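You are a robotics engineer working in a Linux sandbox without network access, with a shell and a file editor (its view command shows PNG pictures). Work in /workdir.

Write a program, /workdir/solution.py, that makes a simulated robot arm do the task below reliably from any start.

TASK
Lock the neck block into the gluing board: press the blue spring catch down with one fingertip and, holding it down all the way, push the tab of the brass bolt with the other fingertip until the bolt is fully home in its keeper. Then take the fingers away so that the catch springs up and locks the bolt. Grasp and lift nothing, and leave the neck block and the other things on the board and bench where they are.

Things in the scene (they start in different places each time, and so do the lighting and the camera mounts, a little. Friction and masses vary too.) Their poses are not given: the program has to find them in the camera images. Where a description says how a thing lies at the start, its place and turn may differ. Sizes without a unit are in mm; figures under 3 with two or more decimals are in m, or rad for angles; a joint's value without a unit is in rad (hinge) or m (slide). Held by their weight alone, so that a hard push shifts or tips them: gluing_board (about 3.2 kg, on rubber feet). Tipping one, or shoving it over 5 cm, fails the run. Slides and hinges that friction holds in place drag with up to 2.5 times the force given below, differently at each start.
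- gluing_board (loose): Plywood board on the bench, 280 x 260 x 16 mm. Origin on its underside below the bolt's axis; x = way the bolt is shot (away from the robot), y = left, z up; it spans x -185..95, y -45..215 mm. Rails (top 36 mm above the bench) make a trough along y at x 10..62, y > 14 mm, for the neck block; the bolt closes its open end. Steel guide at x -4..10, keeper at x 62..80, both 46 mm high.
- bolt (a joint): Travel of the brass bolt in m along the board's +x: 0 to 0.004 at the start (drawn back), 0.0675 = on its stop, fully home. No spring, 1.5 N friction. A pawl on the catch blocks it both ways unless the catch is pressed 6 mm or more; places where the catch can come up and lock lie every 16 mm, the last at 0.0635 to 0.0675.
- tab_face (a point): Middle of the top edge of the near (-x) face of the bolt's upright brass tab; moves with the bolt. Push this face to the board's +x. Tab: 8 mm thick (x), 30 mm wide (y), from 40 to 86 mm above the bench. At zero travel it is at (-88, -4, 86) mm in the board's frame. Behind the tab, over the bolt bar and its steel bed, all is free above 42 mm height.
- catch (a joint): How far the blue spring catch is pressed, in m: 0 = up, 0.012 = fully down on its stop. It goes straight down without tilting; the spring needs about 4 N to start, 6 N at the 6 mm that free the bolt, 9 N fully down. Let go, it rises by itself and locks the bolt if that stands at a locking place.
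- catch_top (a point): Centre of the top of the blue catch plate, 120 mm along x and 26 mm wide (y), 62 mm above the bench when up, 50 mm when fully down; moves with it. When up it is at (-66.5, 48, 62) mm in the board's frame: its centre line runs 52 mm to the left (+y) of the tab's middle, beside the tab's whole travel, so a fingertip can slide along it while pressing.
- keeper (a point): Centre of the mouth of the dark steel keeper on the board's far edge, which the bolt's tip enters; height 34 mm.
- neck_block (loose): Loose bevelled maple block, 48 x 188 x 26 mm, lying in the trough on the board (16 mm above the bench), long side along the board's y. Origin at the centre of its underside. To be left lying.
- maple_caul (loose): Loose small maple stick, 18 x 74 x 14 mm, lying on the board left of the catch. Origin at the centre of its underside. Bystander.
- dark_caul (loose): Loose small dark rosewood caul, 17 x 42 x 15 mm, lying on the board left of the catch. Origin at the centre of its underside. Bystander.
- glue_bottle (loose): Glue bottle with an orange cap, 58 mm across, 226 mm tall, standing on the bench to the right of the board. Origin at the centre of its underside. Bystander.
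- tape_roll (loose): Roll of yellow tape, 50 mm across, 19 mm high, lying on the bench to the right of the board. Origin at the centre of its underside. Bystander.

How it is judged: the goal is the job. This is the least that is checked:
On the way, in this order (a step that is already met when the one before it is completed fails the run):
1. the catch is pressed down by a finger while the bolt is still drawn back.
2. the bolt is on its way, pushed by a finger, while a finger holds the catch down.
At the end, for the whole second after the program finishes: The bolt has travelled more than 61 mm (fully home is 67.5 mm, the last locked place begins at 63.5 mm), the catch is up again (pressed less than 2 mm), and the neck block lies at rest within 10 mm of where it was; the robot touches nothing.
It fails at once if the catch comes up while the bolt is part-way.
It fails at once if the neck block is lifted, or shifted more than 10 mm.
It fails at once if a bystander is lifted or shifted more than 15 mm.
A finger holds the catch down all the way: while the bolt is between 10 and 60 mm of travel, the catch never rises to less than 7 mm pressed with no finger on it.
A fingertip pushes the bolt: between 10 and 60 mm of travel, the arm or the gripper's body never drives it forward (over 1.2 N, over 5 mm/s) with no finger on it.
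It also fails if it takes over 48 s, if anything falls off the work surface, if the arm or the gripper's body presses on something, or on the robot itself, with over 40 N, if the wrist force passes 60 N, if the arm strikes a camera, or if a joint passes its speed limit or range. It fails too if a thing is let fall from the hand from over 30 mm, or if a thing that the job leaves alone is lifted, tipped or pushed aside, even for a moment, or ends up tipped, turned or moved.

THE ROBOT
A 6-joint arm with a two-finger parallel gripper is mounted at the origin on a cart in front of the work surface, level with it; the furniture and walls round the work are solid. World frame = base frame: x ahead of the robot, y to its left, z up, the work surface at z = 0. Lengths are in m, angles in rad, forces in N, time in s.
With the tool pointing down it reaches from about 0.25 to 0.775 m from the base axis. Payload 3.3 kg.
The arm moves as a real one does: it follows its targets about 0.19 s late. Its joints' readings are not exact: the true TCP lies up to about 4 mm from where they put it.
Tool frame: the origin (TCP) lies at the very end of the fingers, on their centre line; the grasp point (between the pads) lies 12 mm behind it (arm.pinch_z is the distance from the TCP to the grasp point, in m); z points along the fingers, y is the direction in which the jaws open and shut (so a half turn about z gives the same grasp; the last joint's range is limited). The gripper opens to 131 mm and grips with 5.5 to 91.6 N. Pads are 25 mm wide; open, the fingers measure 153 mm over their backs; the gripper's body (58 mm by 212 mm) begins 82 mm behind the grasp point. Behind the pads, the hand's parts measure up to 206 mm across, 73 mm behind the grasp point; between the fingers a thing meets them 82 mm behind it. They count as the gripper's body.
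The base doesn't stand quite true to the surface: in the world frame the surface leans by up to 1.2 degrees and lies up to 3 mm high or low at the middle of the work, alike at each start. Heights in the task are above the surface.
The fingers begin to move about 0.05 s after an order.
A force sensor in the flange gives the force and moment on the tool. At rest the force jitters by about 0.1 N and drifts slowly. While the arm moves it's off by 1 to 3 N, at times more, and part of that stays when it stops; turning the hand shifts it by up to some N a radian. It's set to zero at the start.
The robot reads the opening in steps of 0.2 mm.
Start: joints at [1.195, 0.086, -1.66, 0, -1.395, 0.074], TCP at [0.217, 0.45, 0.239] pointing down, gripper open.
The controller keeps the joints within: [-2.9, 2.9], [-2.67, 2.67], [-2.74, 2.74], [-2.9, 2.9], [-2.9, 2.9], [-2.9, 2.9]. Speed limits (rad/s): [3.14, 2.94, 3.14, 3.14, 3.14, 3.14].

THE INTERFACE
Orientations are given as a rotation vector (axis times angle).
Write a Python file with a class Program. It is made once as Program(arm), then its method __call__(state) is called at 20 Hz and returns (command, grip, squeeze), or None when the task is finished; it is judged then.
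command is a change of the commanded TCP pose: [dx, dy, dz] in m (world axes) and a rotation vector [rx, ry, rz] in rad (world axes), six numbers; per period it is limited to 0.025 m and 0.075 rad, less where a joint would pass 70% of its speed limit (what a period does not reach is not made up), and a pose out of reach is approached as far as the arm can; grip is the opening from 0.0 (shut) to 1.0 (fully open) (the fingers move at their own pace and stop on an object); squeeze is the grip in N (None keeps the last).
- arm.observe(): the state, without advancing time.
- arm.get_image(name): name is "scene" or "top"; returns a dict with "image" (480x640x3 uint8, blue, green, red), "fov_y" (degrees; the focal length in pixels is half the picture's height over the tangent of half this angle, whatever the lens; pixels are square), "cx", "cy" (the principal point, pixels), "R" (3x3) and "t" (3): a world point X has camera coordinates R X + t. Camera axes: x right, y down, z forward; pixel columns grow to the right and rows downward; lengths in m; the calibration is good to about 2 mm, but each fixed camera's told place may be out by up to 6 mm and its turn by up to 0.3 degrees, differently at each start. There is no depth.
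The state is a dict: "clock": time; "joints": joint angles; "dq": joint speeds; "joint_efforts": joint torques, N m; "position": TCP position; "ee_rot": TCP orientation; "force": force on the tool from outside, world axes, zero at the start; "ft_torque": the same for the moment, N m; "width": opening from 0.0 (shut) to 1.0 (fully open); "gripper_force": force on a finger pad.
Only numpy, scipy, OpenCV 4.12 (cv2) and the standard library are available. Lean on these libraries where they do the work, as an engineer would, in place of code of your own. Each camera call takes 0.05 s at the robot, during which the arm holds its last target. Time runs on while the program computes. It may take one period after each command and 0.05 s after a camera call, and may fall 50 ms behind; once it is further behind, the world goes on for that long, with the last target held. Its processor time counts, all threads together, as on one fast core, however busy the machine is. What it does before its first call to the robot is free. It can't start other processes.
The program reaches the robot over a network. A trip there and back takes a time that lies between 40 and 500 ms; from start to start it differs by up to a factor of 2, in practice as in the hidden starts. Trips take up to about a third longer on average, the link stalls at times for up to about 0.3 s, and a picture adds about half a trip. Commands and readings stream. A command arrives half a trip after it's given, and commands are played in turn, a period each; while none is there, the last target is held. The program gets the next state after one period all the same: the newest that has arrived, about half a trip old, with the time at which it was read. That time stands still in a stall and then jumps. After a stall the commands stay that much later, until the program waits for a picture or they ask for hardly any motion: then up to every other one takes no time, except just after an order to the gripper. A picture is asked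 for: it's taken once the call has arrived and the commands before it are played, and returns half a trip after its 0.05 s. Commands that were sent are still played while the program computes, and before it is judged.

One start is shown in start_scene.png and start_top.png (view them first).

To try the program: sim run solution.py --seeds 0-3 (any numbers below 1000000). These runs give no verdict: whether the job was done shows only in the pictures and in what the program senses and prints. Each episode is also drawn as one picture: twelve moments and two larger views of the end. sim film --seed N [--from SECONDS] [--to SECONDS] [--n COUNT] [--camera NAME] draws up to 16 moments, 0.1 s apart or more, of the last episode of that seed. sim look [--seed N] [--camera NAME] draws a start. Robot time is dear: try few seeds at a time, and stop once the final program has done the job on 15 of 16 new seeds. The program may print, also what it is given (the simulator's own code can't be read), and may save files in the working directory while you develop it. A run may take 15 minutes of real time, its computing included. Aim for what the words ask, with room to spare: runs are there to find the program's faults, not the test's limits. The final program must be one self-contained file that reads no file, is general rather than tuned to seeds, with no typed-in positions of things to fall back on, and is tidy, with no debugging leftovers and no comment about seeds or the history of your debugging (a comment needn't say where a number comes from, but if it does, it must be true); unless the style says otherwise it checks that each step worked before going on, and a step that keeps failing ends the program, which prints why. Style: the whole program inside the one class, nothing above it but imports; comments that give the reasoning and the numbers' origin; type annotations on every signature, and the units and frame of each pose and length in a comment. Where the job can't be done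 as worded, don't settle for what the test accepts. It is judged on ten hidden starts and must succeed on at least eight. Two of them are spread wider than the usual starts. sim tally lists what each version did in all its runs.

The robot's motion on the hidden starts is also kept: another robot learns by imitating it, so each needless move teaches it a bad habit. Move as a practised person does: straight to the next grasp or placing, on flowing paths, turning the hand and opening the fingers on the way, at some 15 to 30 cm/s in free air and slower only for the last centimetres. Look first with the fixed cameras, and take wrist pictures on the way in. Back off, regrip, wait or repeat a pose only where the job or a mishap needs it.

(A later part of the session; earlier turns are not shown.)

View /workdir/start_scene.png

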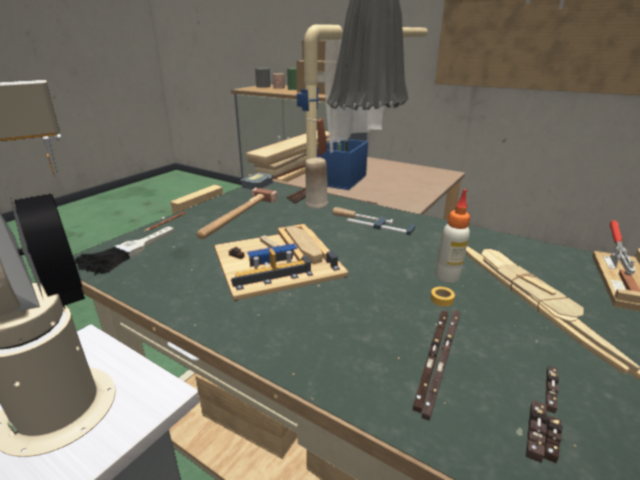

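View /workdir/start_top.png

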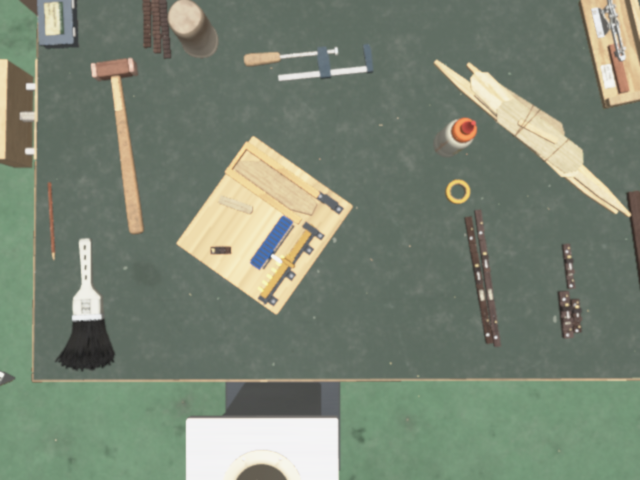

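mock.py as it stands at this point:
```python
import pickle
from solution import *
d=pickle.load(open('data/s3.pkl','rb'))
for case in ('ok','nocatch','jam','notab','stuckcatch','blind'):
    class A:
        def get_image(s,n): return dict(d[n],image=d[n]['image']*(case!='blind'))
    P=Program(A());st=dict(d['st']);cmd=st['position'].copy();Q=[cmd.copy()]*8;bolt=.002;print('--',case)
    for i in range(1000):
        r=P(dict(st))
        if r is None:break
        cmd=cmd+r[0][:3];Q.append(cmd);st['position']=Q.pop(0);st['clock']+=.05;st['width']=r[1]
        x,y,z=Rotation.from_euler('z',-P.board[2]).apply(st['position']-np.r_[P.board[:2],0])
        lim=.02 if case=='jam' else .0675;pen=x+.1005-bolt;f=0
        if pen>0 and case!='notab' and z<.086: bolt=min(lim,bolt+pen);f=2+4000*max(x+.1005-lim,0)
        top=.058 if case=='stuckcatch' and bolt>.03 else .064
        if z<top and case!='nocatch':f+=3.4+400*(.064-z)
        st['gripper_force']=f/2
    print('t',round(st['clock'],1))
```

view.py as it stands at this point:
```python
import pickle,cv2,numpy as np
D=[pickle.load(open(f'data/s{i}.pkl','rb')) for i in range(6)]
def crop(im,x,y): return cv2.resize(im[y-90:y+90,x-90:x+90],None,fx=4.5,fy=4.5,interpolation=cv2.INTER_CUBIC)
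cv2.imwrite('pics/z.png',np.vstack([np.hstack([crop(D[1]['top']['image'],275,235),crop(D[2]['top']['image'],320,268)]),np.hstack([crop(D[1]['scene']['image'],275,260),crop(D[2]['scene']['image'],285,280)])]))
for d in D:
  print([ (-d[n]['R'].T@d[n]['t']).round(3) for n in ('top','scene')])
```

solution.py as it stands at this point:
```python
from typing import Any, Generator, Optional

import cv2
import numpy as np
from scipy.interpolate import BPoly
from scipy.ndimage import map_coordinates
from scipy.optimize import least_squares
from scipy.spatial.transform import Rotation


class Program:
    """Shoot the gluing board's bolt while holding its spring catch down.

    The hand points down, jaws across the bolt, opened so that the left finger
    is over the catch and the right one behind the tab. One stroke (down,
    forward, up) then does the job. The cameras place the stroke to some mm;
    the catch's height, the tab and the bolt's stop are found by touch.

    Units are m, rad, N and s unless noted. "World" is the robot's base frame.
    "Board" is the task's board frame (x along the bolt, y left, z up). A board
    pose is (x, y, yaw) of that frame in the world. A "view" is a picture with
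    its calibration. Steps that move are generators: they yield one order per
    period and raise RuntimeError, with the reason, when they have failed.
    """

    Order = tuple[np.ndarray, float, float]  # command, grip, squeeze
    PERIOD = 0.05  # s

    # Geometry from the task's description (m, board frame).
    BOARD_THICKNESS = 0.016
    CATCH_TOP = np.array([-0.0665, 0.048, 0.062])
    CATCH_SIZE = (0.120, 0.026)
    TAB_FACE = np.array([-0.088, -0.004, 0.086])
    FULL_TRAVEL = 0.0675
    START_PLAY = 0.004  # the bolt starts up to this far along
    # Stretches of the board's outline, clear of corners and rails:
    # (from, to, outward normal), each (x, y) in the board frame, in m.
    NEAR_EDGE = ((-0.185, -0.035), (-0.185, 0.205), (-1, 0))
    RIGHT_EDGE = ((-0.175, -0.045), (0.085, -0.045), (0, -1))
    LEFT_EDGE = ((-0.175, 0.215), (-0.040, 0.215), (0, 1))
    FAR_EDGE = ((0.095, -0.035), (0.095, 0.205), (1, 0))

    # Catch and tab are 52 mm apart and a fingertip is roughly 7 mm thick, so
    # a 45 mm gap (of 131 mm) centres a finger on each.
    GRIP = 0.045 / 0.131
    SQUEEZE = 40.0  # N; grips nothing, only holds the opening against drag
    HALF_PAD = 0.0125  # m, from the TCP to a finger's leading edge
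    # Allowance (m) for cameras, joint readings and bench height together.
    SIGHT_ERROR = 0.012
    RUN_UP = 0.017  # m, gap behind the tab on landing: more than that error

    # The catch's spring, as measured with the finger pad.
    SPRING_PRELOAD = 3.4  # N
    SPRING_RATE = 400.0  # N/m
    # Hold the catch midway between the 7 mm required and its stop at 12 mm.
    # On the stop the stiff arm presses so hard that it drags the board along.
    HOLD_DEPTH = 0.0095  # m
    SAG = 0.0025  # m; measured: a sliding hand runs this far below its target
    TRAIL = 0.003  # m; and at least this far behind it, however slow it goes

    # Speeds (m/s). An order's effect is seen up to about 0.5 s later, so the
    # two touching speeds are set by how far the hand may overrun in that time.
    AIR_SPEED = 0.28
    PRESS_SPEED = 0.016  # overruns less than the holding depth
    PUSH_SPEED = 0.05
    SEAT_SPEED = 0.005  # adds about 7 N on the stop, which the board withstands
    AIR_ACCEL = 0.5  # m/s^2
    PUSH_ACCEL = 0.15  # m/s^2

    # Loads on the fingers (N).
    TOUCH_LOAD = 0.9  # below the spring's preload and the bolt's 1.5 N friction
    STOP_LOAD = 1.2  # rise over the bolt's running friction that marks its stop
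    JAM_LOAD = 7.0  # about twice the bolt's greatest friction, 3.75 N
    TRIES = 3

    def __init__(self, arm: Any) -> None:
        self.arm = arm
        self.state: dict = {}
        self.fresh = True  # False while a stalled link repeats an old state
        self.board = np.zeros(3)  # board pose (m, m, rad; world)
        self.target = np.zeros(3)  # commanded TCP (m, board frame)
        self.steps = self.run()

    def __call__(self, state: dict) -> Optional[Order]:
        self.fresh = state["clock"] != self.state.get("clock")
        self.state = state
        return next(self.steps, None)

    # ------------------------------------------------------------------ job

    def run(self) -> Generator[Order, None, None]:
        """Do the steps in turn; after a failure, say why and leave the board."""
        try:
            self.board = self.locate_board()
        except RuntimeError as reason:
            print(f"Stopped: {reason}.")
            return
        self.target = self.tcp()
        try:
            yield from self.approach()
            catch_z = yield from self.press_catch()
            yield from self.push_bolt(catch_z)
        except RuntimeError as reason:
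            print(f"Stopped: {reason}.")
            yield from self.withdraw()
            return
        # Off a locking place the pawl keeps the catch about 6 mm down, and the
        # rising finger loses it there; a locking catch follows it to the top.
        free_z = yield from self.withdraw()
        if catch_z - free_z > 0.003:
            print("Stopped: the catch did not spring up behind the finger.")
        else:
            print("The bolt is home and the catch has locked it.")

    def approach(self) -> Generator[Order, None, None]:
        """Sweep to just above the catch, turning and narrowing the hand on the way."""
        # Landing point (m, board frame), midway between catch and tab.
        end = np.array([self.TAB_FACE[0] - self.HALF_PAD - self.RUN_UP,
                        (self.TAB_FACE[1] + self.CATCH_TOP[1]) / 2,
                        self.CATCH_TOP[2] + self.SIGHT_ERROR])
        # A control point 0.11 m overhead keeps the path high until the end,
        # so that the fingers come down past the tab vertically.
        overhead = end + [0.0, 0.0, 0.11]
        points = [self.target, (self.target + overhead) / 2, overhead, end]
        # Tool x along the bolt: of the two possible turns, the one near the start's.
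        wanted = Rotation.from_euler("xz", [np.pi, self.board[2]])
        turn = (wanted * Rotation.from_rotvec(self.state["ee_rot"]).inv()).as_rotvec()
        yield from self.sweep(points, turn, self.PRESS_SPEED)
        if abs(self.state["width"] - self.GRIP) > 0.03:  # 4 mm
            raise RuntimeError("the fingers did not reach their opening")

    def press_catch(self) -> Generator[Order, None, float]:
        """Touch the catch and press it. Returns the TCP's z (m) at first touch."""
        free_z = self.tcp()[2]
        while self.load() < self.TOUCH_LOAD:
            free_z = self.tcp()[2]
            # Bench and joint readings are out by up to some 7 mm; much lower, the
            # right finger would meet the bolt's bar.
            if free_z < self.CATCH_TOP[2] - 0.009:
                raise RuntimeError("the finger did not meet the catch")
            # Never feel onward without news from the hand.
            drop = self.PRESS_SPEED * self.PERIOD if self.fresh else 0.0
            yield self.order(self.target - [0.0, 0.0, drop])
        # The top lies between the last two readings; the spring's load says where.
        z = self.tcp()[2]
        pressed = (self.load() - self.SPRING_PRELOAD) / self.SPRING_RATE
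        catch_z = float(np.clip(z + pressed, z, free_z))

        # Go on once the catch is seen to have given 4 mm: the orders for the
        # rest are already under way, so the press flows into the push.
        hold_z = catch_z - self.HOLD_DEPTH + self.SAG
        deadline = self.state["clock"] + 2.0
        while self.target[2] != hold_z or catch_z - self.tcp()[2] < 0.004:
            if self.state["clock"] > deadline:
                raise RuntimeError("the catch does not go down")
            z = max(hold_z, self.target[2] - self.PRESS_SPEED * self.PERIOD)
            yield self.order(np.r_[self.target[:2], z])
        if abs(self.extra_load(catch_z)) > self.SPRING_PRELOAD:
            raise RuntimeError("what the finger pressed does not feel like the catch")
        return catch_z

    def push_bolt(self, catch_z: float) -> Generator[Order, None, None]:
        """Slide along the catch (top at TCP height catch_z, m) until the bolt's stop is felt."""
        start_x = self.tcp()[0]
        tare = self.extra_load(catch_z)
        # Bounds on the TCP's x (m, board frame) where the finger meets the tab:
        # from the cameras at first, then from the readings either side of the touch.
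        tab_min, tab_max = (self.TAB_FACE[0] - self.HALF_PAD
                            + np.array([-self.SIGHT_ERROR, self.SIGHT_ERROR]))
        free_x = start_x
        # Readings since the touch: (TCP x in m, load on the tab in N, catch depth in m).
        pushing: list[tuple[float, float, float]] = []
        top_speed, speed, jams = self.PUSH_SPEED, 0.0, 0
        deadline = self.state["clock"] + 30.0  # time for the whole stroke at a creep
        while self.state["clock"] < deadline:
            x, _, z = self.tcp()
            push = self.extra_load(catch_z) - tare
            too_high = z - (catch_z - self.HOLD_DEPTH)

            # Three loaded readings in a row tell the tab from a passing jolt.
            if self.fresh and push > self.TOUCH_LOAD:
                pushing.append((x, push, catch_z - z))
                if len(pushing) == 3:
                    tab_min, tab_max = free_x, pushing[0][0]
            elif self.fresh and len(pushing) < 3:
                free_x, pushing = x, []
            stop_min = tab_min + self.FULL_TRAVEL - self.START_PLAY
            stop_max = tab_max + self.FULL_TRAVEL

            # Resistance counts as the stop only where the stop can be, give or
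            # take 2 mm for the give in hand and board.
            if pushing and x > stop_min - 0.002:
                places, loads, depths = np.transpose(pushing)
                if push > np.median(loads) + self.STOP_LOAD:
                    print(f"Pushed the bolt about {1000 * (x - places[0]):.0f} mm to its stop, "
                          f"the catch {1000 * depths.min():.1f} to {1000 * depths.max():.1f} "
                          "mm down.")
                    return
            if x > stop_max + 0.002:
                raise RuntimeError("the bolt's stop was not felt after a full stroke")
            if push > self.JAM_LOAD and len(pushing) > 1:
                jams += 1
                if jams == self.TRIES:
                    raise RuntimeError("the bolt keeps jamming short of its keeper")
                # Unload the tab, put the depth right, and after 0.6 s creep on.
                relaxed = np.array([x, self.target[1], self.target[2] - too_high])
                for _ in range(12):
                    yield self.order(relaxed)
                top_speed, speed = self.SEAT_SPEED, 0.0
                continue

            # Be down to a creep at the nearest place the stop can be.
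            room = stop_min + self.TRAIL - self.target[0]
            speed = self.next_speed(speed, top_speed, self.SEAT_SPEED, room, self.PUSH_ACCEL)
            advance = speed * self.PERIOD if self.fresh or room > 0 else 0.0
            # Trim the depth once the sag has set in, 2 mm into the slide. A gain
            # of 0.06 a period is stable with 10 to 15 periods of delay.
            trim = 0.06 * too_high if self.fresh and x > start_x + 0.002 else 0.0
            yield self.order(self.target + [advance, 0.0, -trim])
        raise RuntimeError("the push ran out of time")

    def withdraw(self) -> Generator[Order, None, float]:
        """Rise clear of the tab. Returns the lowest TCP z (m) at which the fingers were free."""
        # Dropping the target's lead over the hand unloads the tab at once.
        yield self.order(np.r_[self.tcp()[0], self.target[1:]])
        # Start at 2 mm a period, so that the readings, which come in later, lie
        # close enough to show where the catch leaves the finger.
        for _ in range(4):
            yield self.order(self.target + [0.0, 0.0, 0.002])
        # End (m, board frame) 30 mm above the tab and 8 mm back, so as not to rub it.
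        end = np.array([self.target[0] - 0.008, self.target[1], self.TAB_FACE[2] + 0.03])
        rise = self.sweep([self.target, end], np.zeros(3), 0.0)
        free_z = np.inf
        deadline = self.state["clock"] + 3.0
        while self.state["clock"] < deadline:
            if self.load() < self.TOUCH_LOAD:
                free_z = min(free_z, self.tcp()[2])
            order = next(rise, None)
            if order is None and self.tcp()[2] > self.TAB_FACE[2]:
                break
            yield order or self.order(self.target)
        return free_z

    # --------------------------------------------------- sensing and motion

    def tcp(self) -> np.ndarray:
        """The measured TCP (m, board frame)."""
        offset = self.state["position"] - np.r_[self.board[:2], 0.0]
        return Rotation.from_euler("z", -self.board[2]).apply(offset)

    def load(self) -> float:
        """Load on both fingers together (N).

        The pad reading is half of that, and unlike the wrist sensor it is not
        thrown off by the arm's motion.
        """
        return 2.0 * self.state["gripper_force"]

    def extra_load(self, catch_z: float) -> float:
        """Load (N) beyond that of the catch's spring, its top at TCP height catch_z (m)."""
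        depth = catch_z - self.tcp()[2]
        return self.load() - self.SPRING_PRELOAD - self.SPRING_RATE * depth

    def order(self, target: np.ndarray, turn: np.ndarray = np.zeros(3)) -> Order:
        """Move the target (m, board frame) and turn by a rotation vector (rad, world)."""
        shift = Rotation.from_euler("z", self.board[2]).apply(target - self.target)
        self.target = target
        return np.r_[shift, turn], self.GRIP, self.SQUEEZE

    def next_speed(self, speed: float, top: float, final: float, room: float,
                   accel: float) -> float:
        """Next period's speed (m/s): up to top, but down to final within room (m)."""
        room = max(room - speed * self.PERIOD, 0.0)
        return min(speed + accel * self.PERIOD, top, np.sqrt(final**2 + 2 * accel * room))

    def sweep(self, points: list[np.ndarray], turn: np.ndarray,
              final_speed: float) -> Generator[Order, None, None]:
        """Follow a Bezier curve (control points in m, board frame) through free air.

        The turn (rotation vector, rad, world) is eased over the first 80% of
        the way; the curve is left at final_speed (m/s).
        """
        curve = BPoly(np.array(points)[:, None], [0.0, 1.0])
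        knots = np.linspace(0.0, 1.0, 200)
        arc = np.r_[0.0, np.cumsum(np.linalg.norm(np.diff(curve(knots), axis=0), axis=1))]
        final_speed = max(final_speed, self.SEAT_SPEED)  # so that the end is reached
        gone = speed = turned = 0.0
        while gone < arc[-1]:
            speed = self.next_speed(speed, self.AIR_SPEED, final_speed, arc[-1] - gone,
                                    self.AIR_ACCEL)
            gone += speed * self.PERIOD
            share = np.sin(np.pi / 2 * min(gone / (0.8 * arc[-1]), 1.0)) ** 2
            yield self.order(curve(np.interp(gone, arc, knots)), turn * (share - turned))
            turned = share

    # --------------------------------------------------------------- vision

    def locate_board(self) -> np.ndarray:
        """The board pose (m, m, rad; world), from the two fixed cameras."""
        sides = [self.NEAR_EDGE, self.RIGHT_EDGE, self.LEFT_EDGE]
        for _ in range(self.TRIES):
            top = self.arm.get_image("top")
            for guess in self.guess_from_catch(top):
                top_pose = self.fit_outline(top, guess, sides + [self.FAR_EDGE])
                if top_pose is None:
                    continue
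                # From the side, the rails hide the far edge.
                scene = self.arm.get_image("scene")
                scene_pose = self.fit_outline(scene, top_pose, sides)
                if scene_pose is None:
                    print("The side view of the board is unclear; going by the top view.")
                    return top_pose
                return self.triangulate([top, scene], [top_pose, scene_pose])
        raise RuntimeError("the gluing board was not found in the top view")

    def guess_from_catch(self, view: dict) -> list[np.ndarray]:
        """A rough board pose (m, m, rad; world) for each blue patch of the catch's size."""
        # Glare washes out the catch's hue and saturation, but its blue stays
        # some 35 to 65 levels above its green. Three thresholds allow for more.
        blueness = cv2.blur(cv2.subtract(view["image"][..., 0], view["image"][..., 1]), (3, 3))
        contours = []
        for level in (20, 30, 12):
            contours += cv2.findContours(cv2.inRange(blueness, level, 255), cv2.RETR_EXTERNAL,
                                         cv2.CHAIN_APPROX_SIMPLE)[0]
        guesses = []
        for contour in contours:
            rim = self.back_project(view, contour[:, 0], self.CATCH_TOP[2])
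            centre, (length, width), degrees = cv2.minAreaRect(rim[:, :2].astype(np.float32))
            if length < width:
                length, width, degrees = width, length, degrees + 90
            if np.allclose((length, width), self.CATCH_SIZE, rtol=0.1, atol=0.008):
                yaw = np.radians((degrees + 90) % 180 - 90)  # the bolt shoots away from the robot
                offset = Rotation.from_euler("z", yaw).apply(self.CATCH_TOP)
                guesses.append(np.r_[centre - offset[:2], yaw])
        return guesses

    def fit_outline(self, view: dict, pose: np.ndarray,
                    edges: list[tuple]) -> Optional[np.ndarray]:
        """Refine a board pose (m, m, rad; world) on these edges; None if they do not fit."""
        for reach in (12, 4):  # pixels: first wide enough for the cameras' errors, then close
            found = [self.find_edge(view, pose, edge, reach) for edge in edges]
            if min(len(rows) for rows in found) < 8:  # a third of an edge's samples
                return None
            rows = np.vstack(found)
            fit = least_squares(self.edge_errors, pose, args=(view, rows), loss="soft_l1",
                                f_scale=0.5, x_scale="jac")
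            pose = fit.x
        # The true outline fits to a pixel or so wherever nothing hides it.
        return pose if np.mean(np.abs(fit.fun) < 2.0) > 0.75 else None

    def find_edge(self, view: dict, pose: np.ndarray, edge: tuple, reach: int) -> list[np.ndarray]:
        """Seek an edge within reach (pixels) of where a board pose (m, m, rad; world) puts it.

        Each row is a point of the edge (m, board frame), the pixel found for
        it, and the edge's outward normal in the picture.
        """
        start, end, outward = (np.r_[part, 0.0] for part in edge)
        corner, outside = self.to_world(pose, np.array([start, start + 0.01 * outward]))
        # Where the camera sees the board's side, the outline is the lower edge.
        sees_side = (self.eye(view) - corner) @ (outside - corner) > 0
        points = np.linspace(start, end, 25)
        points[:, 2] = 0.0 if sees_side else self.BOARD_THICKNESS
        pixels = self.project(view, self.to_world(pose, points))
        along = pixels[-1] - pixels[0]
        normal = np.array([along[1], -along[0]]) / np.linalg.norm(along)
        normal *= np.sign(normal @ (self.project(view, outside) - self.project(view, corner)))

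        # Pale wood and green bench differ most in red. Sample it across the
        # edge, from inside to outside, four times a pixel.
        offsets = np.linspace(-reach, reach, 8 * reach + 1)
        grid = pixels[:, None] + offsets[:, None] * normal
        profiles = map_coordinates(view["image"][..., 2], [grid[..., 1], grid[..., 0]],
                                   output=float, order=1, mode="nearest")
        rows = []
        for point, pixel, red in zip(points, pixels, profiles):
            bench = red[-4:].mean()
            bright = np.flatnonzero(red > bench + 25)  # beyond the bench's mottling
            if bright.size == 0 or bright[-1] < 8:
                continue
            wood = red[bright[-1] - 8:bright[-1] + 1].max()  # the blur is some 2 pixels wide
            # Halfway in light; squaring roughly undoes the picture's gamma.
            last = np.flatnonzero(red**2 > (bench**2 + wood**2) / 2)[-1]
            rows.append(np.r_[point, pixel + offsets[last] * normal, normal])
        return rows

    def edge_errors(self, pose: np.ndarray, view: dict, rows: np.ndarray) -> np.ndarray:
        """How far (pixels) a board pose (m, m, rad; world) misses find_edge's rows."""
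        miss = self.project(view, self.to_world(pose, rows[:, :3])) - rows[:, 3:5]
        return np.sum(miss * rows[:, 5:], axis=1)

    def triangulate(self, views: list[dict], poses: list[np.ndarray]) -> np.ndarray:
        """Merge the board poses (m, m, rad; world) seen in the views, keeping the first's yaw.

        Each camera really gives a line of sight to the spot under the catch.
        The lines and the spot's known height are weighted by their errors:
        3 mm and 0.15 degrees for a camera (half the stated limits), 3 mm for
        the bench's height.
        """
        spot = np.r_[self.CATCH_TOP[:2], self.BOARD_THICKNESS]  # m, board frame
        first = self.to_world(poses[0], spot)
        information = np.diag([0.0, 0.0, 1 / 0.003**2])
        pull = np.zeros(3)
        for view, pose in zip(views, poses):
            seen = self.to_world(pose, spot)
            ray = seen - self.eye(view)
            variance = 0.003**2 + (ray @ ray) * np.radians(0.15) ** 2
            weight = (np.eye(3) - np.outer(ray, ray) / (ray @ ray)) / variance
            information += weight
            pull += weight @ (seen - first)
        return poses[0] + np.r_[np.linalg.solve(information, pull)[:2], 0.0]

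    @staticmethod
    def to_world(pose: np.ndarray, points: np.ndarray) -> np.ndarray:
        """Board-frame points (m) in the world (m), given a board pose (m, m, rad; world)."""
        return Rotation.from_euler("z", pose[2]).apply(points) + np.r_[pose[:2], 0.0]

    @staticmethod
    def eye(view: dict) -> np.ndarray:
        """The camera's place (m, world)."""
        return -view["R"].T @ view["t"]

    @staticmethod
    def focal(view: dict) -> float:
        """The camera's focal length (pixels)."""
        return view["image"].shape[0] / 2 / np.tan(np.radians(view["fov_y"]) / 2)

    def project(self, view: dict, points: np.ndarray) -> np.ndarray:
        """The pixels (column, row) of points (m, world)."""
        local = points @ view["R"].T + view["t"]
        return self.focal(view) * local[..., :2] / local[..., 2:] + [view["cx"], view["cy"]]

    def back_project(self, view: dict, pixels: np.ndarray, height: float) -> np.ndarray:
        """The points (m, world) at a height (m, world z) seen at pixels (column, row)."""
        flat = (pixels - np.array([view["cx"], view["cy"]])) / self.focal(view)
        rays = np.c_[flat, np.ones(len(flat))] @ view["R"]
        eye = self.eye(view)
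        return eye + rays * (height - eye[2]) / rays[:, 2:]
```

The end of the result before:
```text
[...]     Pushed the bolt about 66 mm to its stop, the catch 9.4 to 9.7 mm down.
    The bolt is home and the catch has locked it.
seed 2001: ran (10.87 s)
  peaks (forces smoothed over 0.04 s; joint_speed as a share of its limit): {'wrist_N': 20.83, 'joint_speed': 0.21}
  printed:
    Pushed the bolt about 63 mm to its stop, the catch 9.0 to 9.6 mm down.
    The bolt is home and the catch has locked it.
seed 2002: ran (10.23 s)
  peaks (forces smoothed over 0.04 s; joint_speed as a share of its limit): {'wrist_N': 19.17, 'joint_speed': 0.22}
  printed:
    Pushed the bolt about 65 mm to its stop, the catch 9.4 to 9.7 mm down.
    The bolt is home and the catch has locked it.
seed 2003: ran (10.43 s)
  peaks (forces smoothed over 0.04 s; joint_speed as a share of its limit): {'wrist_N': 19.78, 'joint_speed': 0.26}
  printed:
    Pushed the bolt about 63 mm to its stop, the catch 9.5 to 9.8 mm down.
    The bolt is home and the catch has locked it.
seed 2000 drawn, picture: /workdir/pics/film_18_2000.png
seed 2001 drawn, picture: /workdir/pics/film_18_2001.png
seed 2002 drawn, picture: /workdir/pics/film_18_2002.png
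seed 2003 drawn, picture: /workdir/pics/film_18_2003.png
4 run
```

```bash
cd /workdir; python3 - <<'E'
s=open('solution.py').read()
a='''        # Dropping the target's lead over the hand unloads the tab at once.
        yield self.order(np.r_[self.tcp()[0], self.target[1:]])
'''
assert s.count(a)==1
s=s.replace(a,'''        # A target 2 mm behind the hand frees the tab, leaving only the catch's load.
        yield self.order(np.r_[self.tcp()[0] - 0.002, self.target[1:]])
''')
open('solution.py','w').write(s)
E
cat > ends.py <<'E'
import sys,glob,os,cv2,numpy as np
T=[]
for s in sys.argv[1:]:
    im=cv2.imread(max(glob.glob(f'pics/film_*_{s}.png'),key=os.path.getmtime))
    a=cv2.resize(im[775:1025,130:450],(470,367),interpolation=cv2.INTER_CUBIC);b=cv2.resize(im[845:985,750:990],(470,274),interpolation=cv2.INTER_CUBIC)
    c=np.hstack([cv2.resize(im[y+85:y+155,x+75:x+195],(235,137),interpolation=cv2.INTER_CUBIC) for x,y in((0,0),(900,450))])
    t=np.vstack([a,b,c]);cv2.putText(t,s,(5,20),0,.7,(0,255,255),2);T.append(t)
cv2.imwrite('pics/z.png',np.vstack([np.hstack(T[i:i+4]) for i in range(0,len(T),4)]))
E
python3 mock.py && sim run solution.py --seeds 3000-3007 | grep -v drawn; python3 ends.py $(seq 3000 3007)
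```

View /workdir/pics/z.png

```text
-- ok
Pushed the bolt about 65 mm to its stop, the catch 7.0 to 9.6 mm down.
The bolt is home and the catch has locked it.
t 8.1
-- nocatch
Stopped: the finger did not meet the catch.
t 6.0
-- jam
Stopped: the bolt keeps jamming short of its keeper.
t 8.0
-- notab
Stopped: the bolt's stop was not felt after a full stroke.
t 13.2
-- stuckcatch
Pushed the bolt about 65 mm to its stop, the catch 7.0 to 9.6 mm down.
Stopped: the catch did not spring up behind the finger.
t 8.1
-- blind
Stopped: the gluing board was not found in the top view.
t 0.0
seed 3000: ran (10.76 s)
  peaks (forces smoothed over 0.04 s; joint_speed as a share of its limit): {'wrist_N': 19.03, 'joint_speed': 0.21}
  printed:
    Pushed the bolt about 65 mm to its stop, the catch 9.3 to 9.7 mm down.
    The bolt is home and the catch has locked it.
seed 3001: ran (10.03 s)
  peaks (forces smoothed over 0.04 s; joint_speed as a share of its limit): {'wrist_N': 19.2, 'joint_speed': 0.21}
  printed:
    Pushed the bolt about 62 mm to its stop, the catch 9.4 to 9.7 mm down.
    The bolt is home and the catch has locked it.
seed 3002: ran (9.58 s)
  peaks (forces smoothed over 0.04 s; joint_speed as a share of its limit): {'wrist_N': 20.24, 'joint_speed': 0.21}
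  printed:
    Pushed the bolt about 64 mm to its stop, the catch 9.3 to 9.6 mm down.
    The bolt is home and the catch has locked it.
seed 3003: ran (9.75 s)
  peaks (forces smoothed over 0.04 s; joint_speed as a share of its limit): {'wrist_N': 22.35, 'joint_speed': 0.21}
  printed:
    Pushed the bolt about 64 mm to its stop, the catch 9.5 to 9.6 mm down.
    The bolt is home and the catch has locked it.
seed 3004: ran (9.71 s)
  peaks (forces smoothed over 0.04 s; joint_speed as a share of its limit): {'wrist_N': 15.83, 'joint_speed': 0.22}
  printed:
    Pushed the bolt about 64 mm to its stop, the catch 9.3 to 9.8 mm down.
    The bolt is home and the catch has locked it.
seed 3005: ran (10.59 s)
  peaks (forces smoothed over 0.04 s; joint_speed as a share of its limit): {'wrist_N': 16.82, 'joint_speed': 0.22}
  printed:
    Pushed the bolt about 65 mm to its stop, the catch 9.4 to 9.7 mm down.
    The bolt is home and the catch has locked it.
seed 3006: ran (10.37 s)
  peaks (forces smoothed over 0.04 s; joint_speed as a share of its limit): {'wrist_N': 17.75, 'joint_speed': 0.24}
  printed:
    Pushed the bolt about 63 mm to its stop, the catch 9.5 to 9.8 mm down.
    The bolt is home and the catch has locked it.
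seed 3007: ran (10.32 s)
  peaks (forces smoothed over 0.04 s; joint_speed as a share of its limit): {'wrist_N': 18.21, 'joint_speed': 0.22}
  printed:
    Pushed the bolt about 66 mm to its stop, the catch 9.4 to 9.7 mm down.
    The bolt is home and the catch has locked it.
8 run
```

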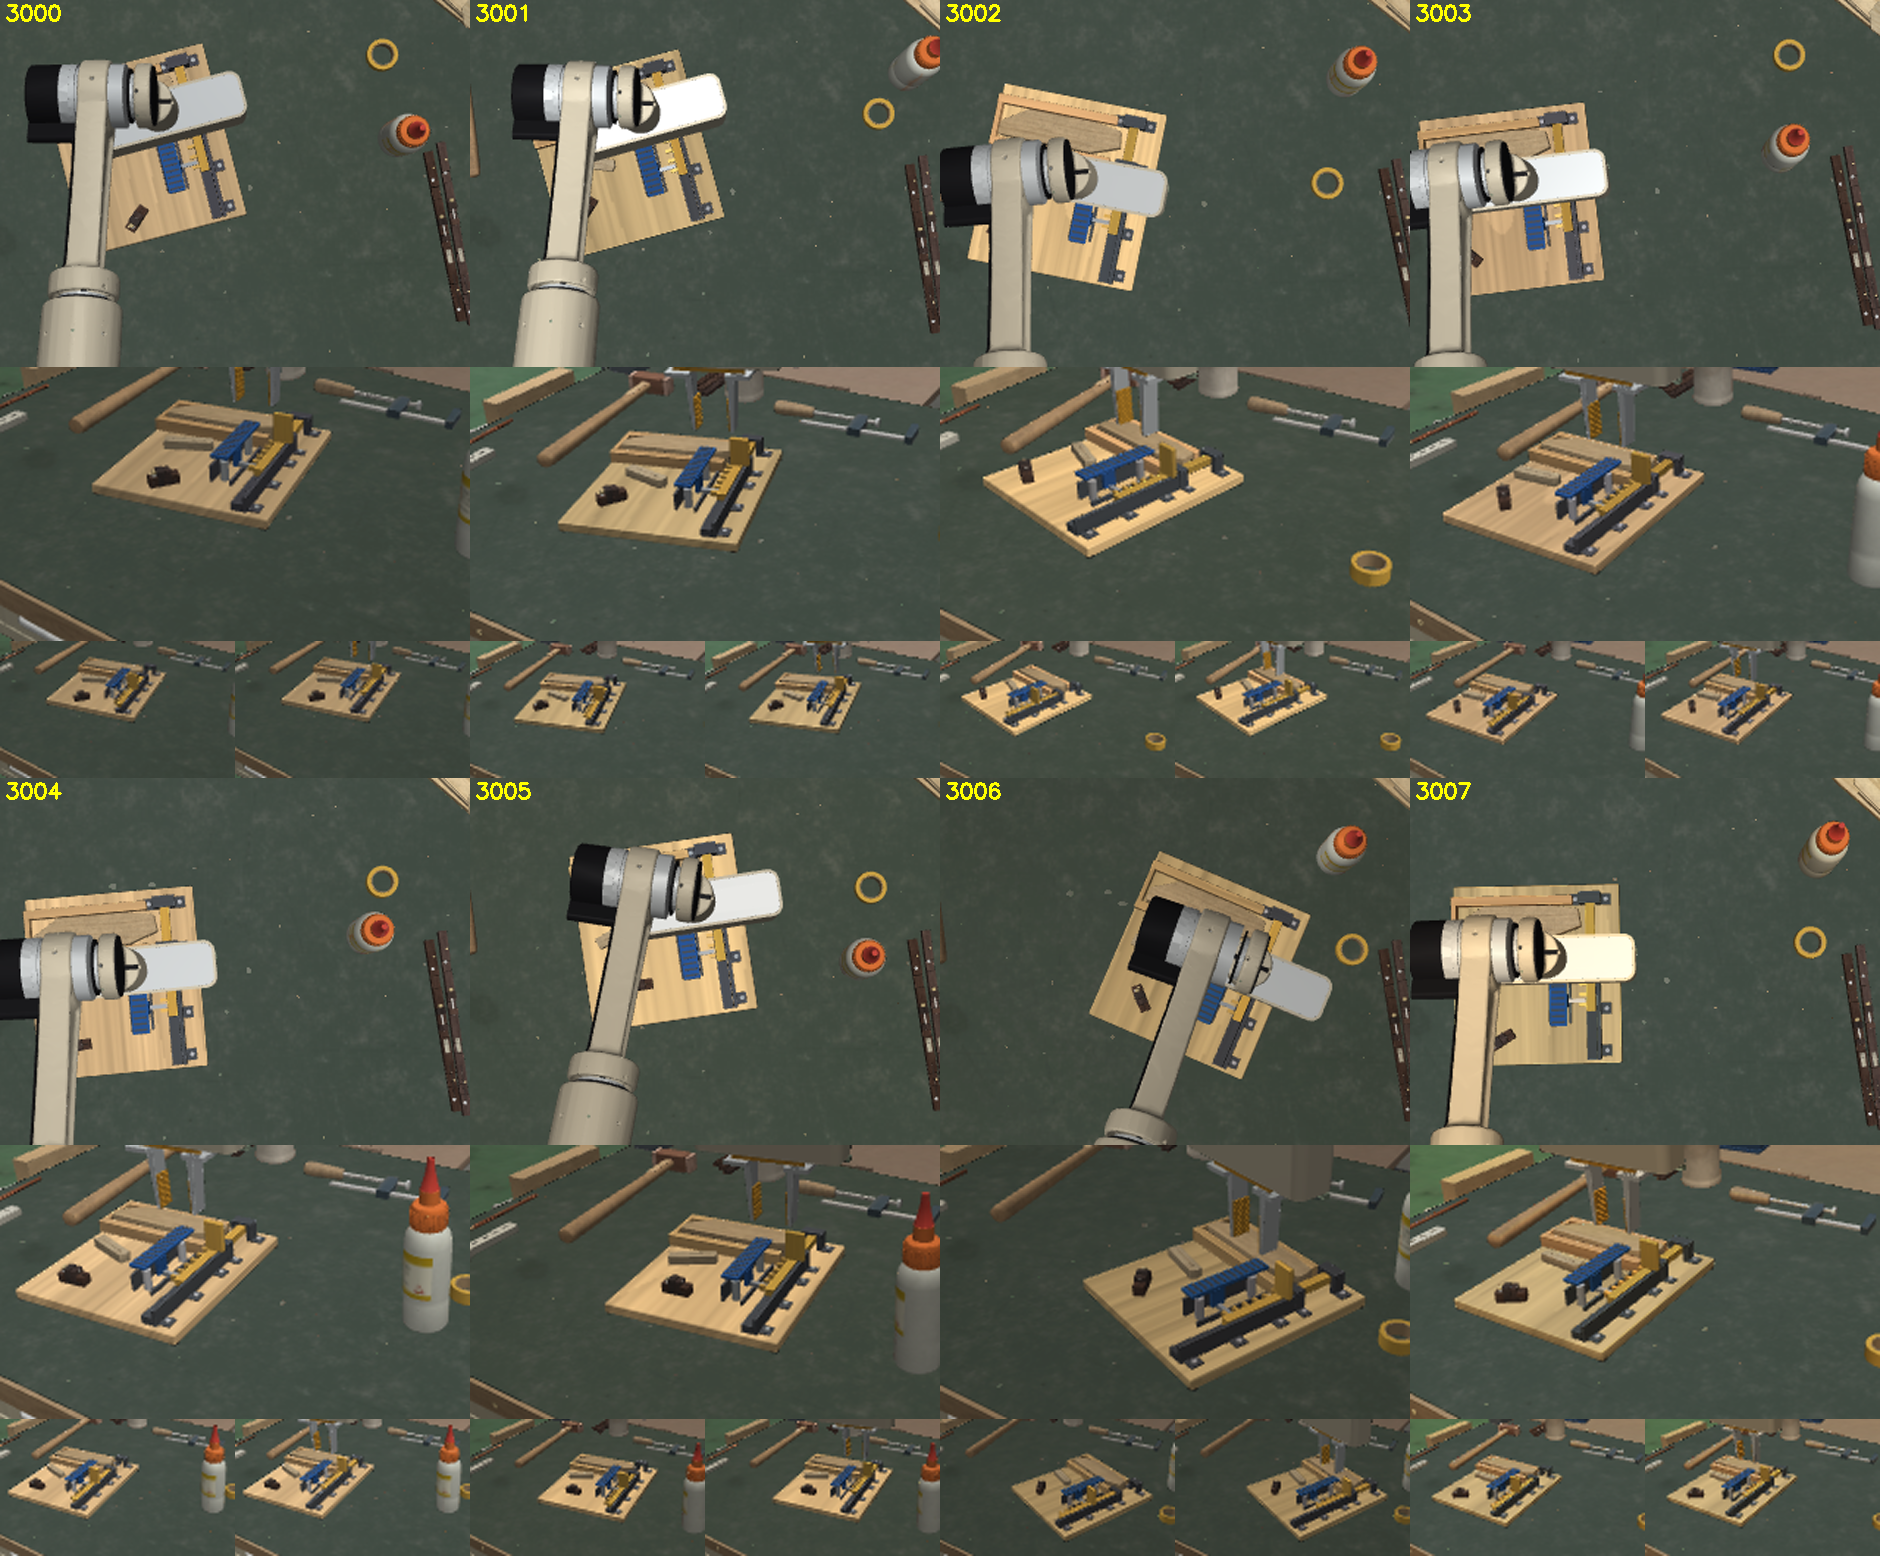

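```bash
cd /workdir; sim run solution.py --seeds 3008-3015 | grep -v drawn; python3 ends.py $(seq 3008 3015); sim tally; sed -n 160,245p solution.py
```

View /workdir/pics/z.png

```text
seed 3008: ran (9.92 s)
  peaks (forces smoothed over 0.04 s; joint_speed as a share of its limit): {'wrist_N': 20.04, 'joint_speed': 0.23}
  printed:
    Pushed the bolt about 64 mm to its stop, the catch 9.4 to 9.7 mm down.
    The bolt is home and the catch has locked it.
seed 3009: ran (10.68 s)
  peaks (forces smoothed over 0.04 s; joint_speed as a share of its limit): {'wrist_N': 16.7, 'joint_speed': 0.25}
  printed:
    Pushed the bolt about 64 mm to its stop, the catch 9.3 to 9.9 mm down.
    The bolt is home and the catch has locked it.
seed 3010: ran (10.85 s)
  peaks (forces smoothed over 0.04 s; joint_speed as a share of its limit): {'wrist_N': 20.82, 'joint_speed': 0.22}
  printed:
    Pushed the bolt about 65 mm to its stop, the catch 9.4 to 9.7 mm down.
    The bolt is home and the catch has locked it.
seed 3011: ran (10.83 s)
  peaks (forces smoothed over 0.04 s; joint_speed as a share of its limit): {'wrist_N': 16.37, 'joint_speed': 0.23}
  printed:
    Pushed the bolt about 65 mm to its stop, the catch 9.4 to 9.7 mm down.
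    The bolt is home and the catch has locked it.
seed 3012: ran (10.84 s)
  peaks (forces smoothed over 0.04 s; joint_speed as a share of its limit): {'wrist_N': 18.7, 'joint_speed': 0.26}
  printed:
    Pushed the bolt about 63 mm to its stop, the catch 9.4 to 9.8 mm down.
    The bolt is home and the catch has locked it.
seed 3013: ran (10.37 s)
  peaks (forces smoothed over 0.04 s; joint_speed as a share of its limit): {'wrist_N': 17.24, 'joint_speed': 0.24}
  printed:
    Pushed the bolt about 65 mm to its stop, the catch 9.3 to 9.8 mm down.
    The bolt is home and the catch has locked it.
seed 3014: ran (11.05 s)
  peaks (forces smoothed over 0.04 s; joint_speed as a share of its limit): {'wrist_N': 20.95, 'joint_speed': 0.26}
  printed:
    Pushed the bolt about 63 mm to its stop, the catch 9.4 to 9.7 mm down.
    The bolt is home and the catch has locked it.
seed 3015: ran (10.29 s)
  peaks (forces smoothed over 0.04 s; joint_speed as a share of its limit): {'wrist_N': 19.53, 'joint_speed': 0.22}
  printed:
    Pushed the bolt about 67 mm to its stop, the catch 9.5 to 9.6 mm down.
    The bolt is home and the catch has locked it.
8 run
version 1, probe.py: 6 runs, on seeds 0-5; peak wrist force 0 N, highest fall 0 mm, largest shift of a thing to be left alone 1 mm
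version 2, explore.py: 1 runs, on seeds 1; peak wrist force 45 N, highest fall 0 mm, largest shift of a thing to be left alone 12 mm
version 3, explore.py: 1 runs, on seeds 1; peak wrist force 23 N, highest fall 0 mm, largest shift of a thing to be left alone 1 mm
version 4, dev.py: 2 runs, on seeds 2-3; peak wrist force 18 N, highest fall 0 mm, largest shift of a thing to be left alone 1 mm
version 5, dev.py: 4 runs, on seeds 103,106,133,139; peak wrist force 22 N, highest fall 0 mm, largest shift of a thing to be left alone 2 mm
version 6, solution.py: 4 runs, on seeds 2000-2003; peak wrist force 21 N, highest fall 0 mm, largest shift of a thing to be left alone 1 mm
version 7, solution.py as it stands: 16 runs, on seeds 3000-3015; peak wrist force 22 N, highest fall 0 mm, largest shift of a thing to be left alone 2 mm
        return catch_z

    def push_bolt(self, catch_z: float) -> Generator[Order, None, None]:
        """Slide along the catch (top at TCP height catch_z, m) until the bolt's stop is felt."""
        start_x = self.tcp()[0]
        tare = self.extra_load(catch_z)
        # Bounds on the TCP's x (m, board frame) where the finger meets the tab:
        # from the cameras at first, then from the readings either side of the touch.
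        tab_min, tab_max = (self.TAB_FACE[0] - self.HALF_PAD
                            + np.array([-self.SIGHT_ERROR, self.SIGHT_ERROR]))
        free_x = start_x
        # Readings since the touch: (TCP x in m, load on the tab in N, catch depth in m).
        pushing: list[tuple[float, float, float]] = []
        top_speed, speed, jams = self.PUSH_SPEED, 0.0, 0
        deadline = self.state["clock"] + 30.0  # time for the whole stroke at a creep
        while self.state["clock"] < deadline:
            x, _, z = self.tcp()
            push = self.extra_load(catch_z) - tare
            too_high = z - (catch_z - self.HOLD_DEPTH)

            # Three loaded readings in a row tell the tab from a passing jolt.
            if self.fresh and push > self.TOUCH_LOAD:
                pushing.append((x, push, catch_z - z))
                if len(pushing) == 3:
                    tab_min, tab_max = free_x, pushing[0][0]
            elif self.fresh and len(pushing) < 3:
                free_x, pushing = x, []
            stop_min = tab_min + self.FULL_TRAVEL - self.START_PLAY
            stop_max = tab_max + self.FULL_TRAVEL

            # Resistance counts as the stop only where the stop can be, give or
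            # take 2 mm for the give in hand and board.
            if pushing and x > stop_min - 0.002:
                places, loads, depths = np.transpose(pushing)
                if push > np.median(loads) + self.STOP_LOAD:
                    print(f"Pushed the bolt about {1000 * (x - places[0]):.0f} mm to its stop, "
                          f"the catch {1000 * depths.min():.1f} to {1000 * depths.max():.1f} "
                          "mm down.")
                    return
            if x > stop_max + 0.002:
                raise RuntimeError("the bolt's stop was not felt after a full stroke")
            if push > self.JAM_LOAD and len(pushing) > 1:
                jams += 1
                if jams == self.TRIES:
                    raise RuntimeError("the bolt keeps jamming short of its keeper")
                # Unload the tab, put the depth right, and after 0.6 s creep on.
                relaxed = np.array([x, self.target[1], self.target[2] - too_high])
                for _ in range(12):
                    yield self.order(relaxed)
                top_speed, speed = self.SEAT_SPEED, 0.0
                continue

            # Be down to a creep at the nearest place the stop can be.
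            room = stop_min + self.TRAIL - self.target[0]
            speed = self.next_speed(speed, top_speed, self.SEAT_SPEED, room, self.PUSH_ACCEL)
            advance = speed * self.PERIOD if self.fresh or room > 0 else 0.0
            # Trim the depth once the sag has set in, 2 mm into the slide. A gain
            # of 0.06 a period is stable with 10 to 15 periods of delay.
            trim = 0.06 * too_high if self.fresh and x > start_x + 0.002 else 0.0
            yield self.order(self.target + [advance, 0.0, -trim])
        raise RuntimeError("the push ran out of time")

    def withdraw(self) -> Generator[Order, None, float]:
        """Rise clear of the tab. Returns the lowest TCP z (m) at which the fingers were free."""
        # A target 2 mm behind the hand frees the tab, leaving only the catch's load.
        yield self.order(np.r_[self.tcp()[0] - 0.002, self.target[1:]])
        # Start at 2 mm a period, so that the readings, which come in later, lie
        # close enough to show where the catch leaves the finger.
        for _ in range(4):
            yield self.order(self.target + [0.0, 0.0, 0.002])
        # End (m, board frame) 30 mm above the tab and 8 mm back, so as not to rub it.
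        end = np.array([self.target[0] - 0.008, self.target[1], self.TAB_FACE[2] + 0.03])
        rise = self.sweep([self.target, end], np.zeros(3), 0.0)
        free_z = np.inf
        deadline = self.state["clock"] + 3.0
        while self.state["clock"] < deadline:
            if self.load() < self.TOUCH_LOAD:
                free_z = min(free_z, self.tcp()[2])
            order = next(rise, None)
            if order is None and self.tcp()[2] > self.TAB_FACE[2]:
                break
            yield order or self.order(self.target)
        return free_z

    # --------------------------------------------------- sensing and motion
```

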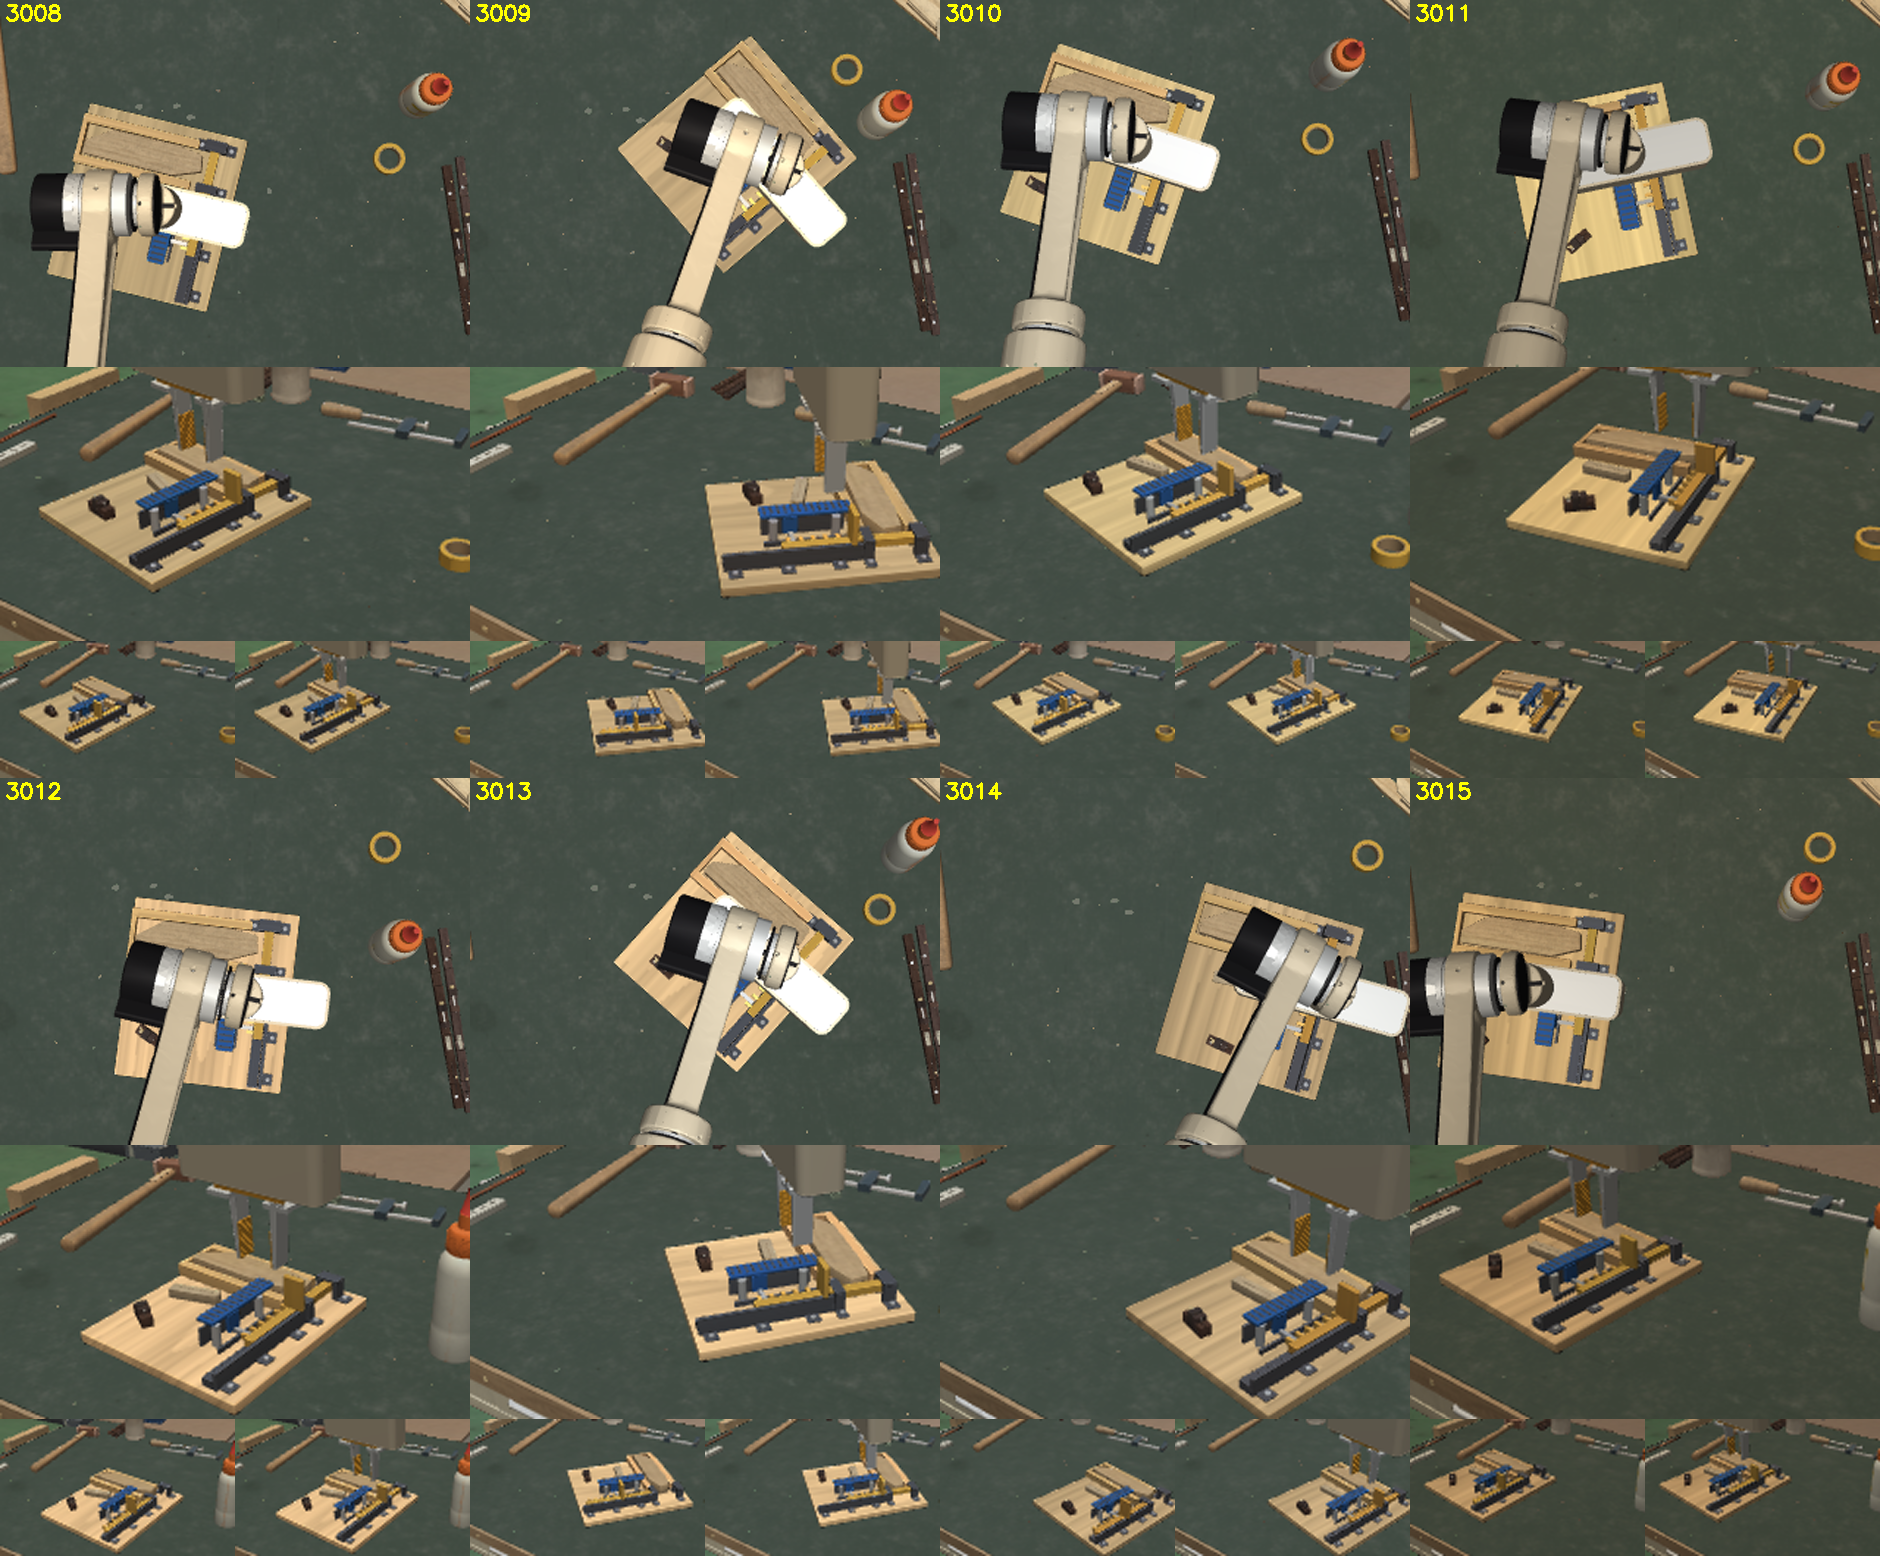

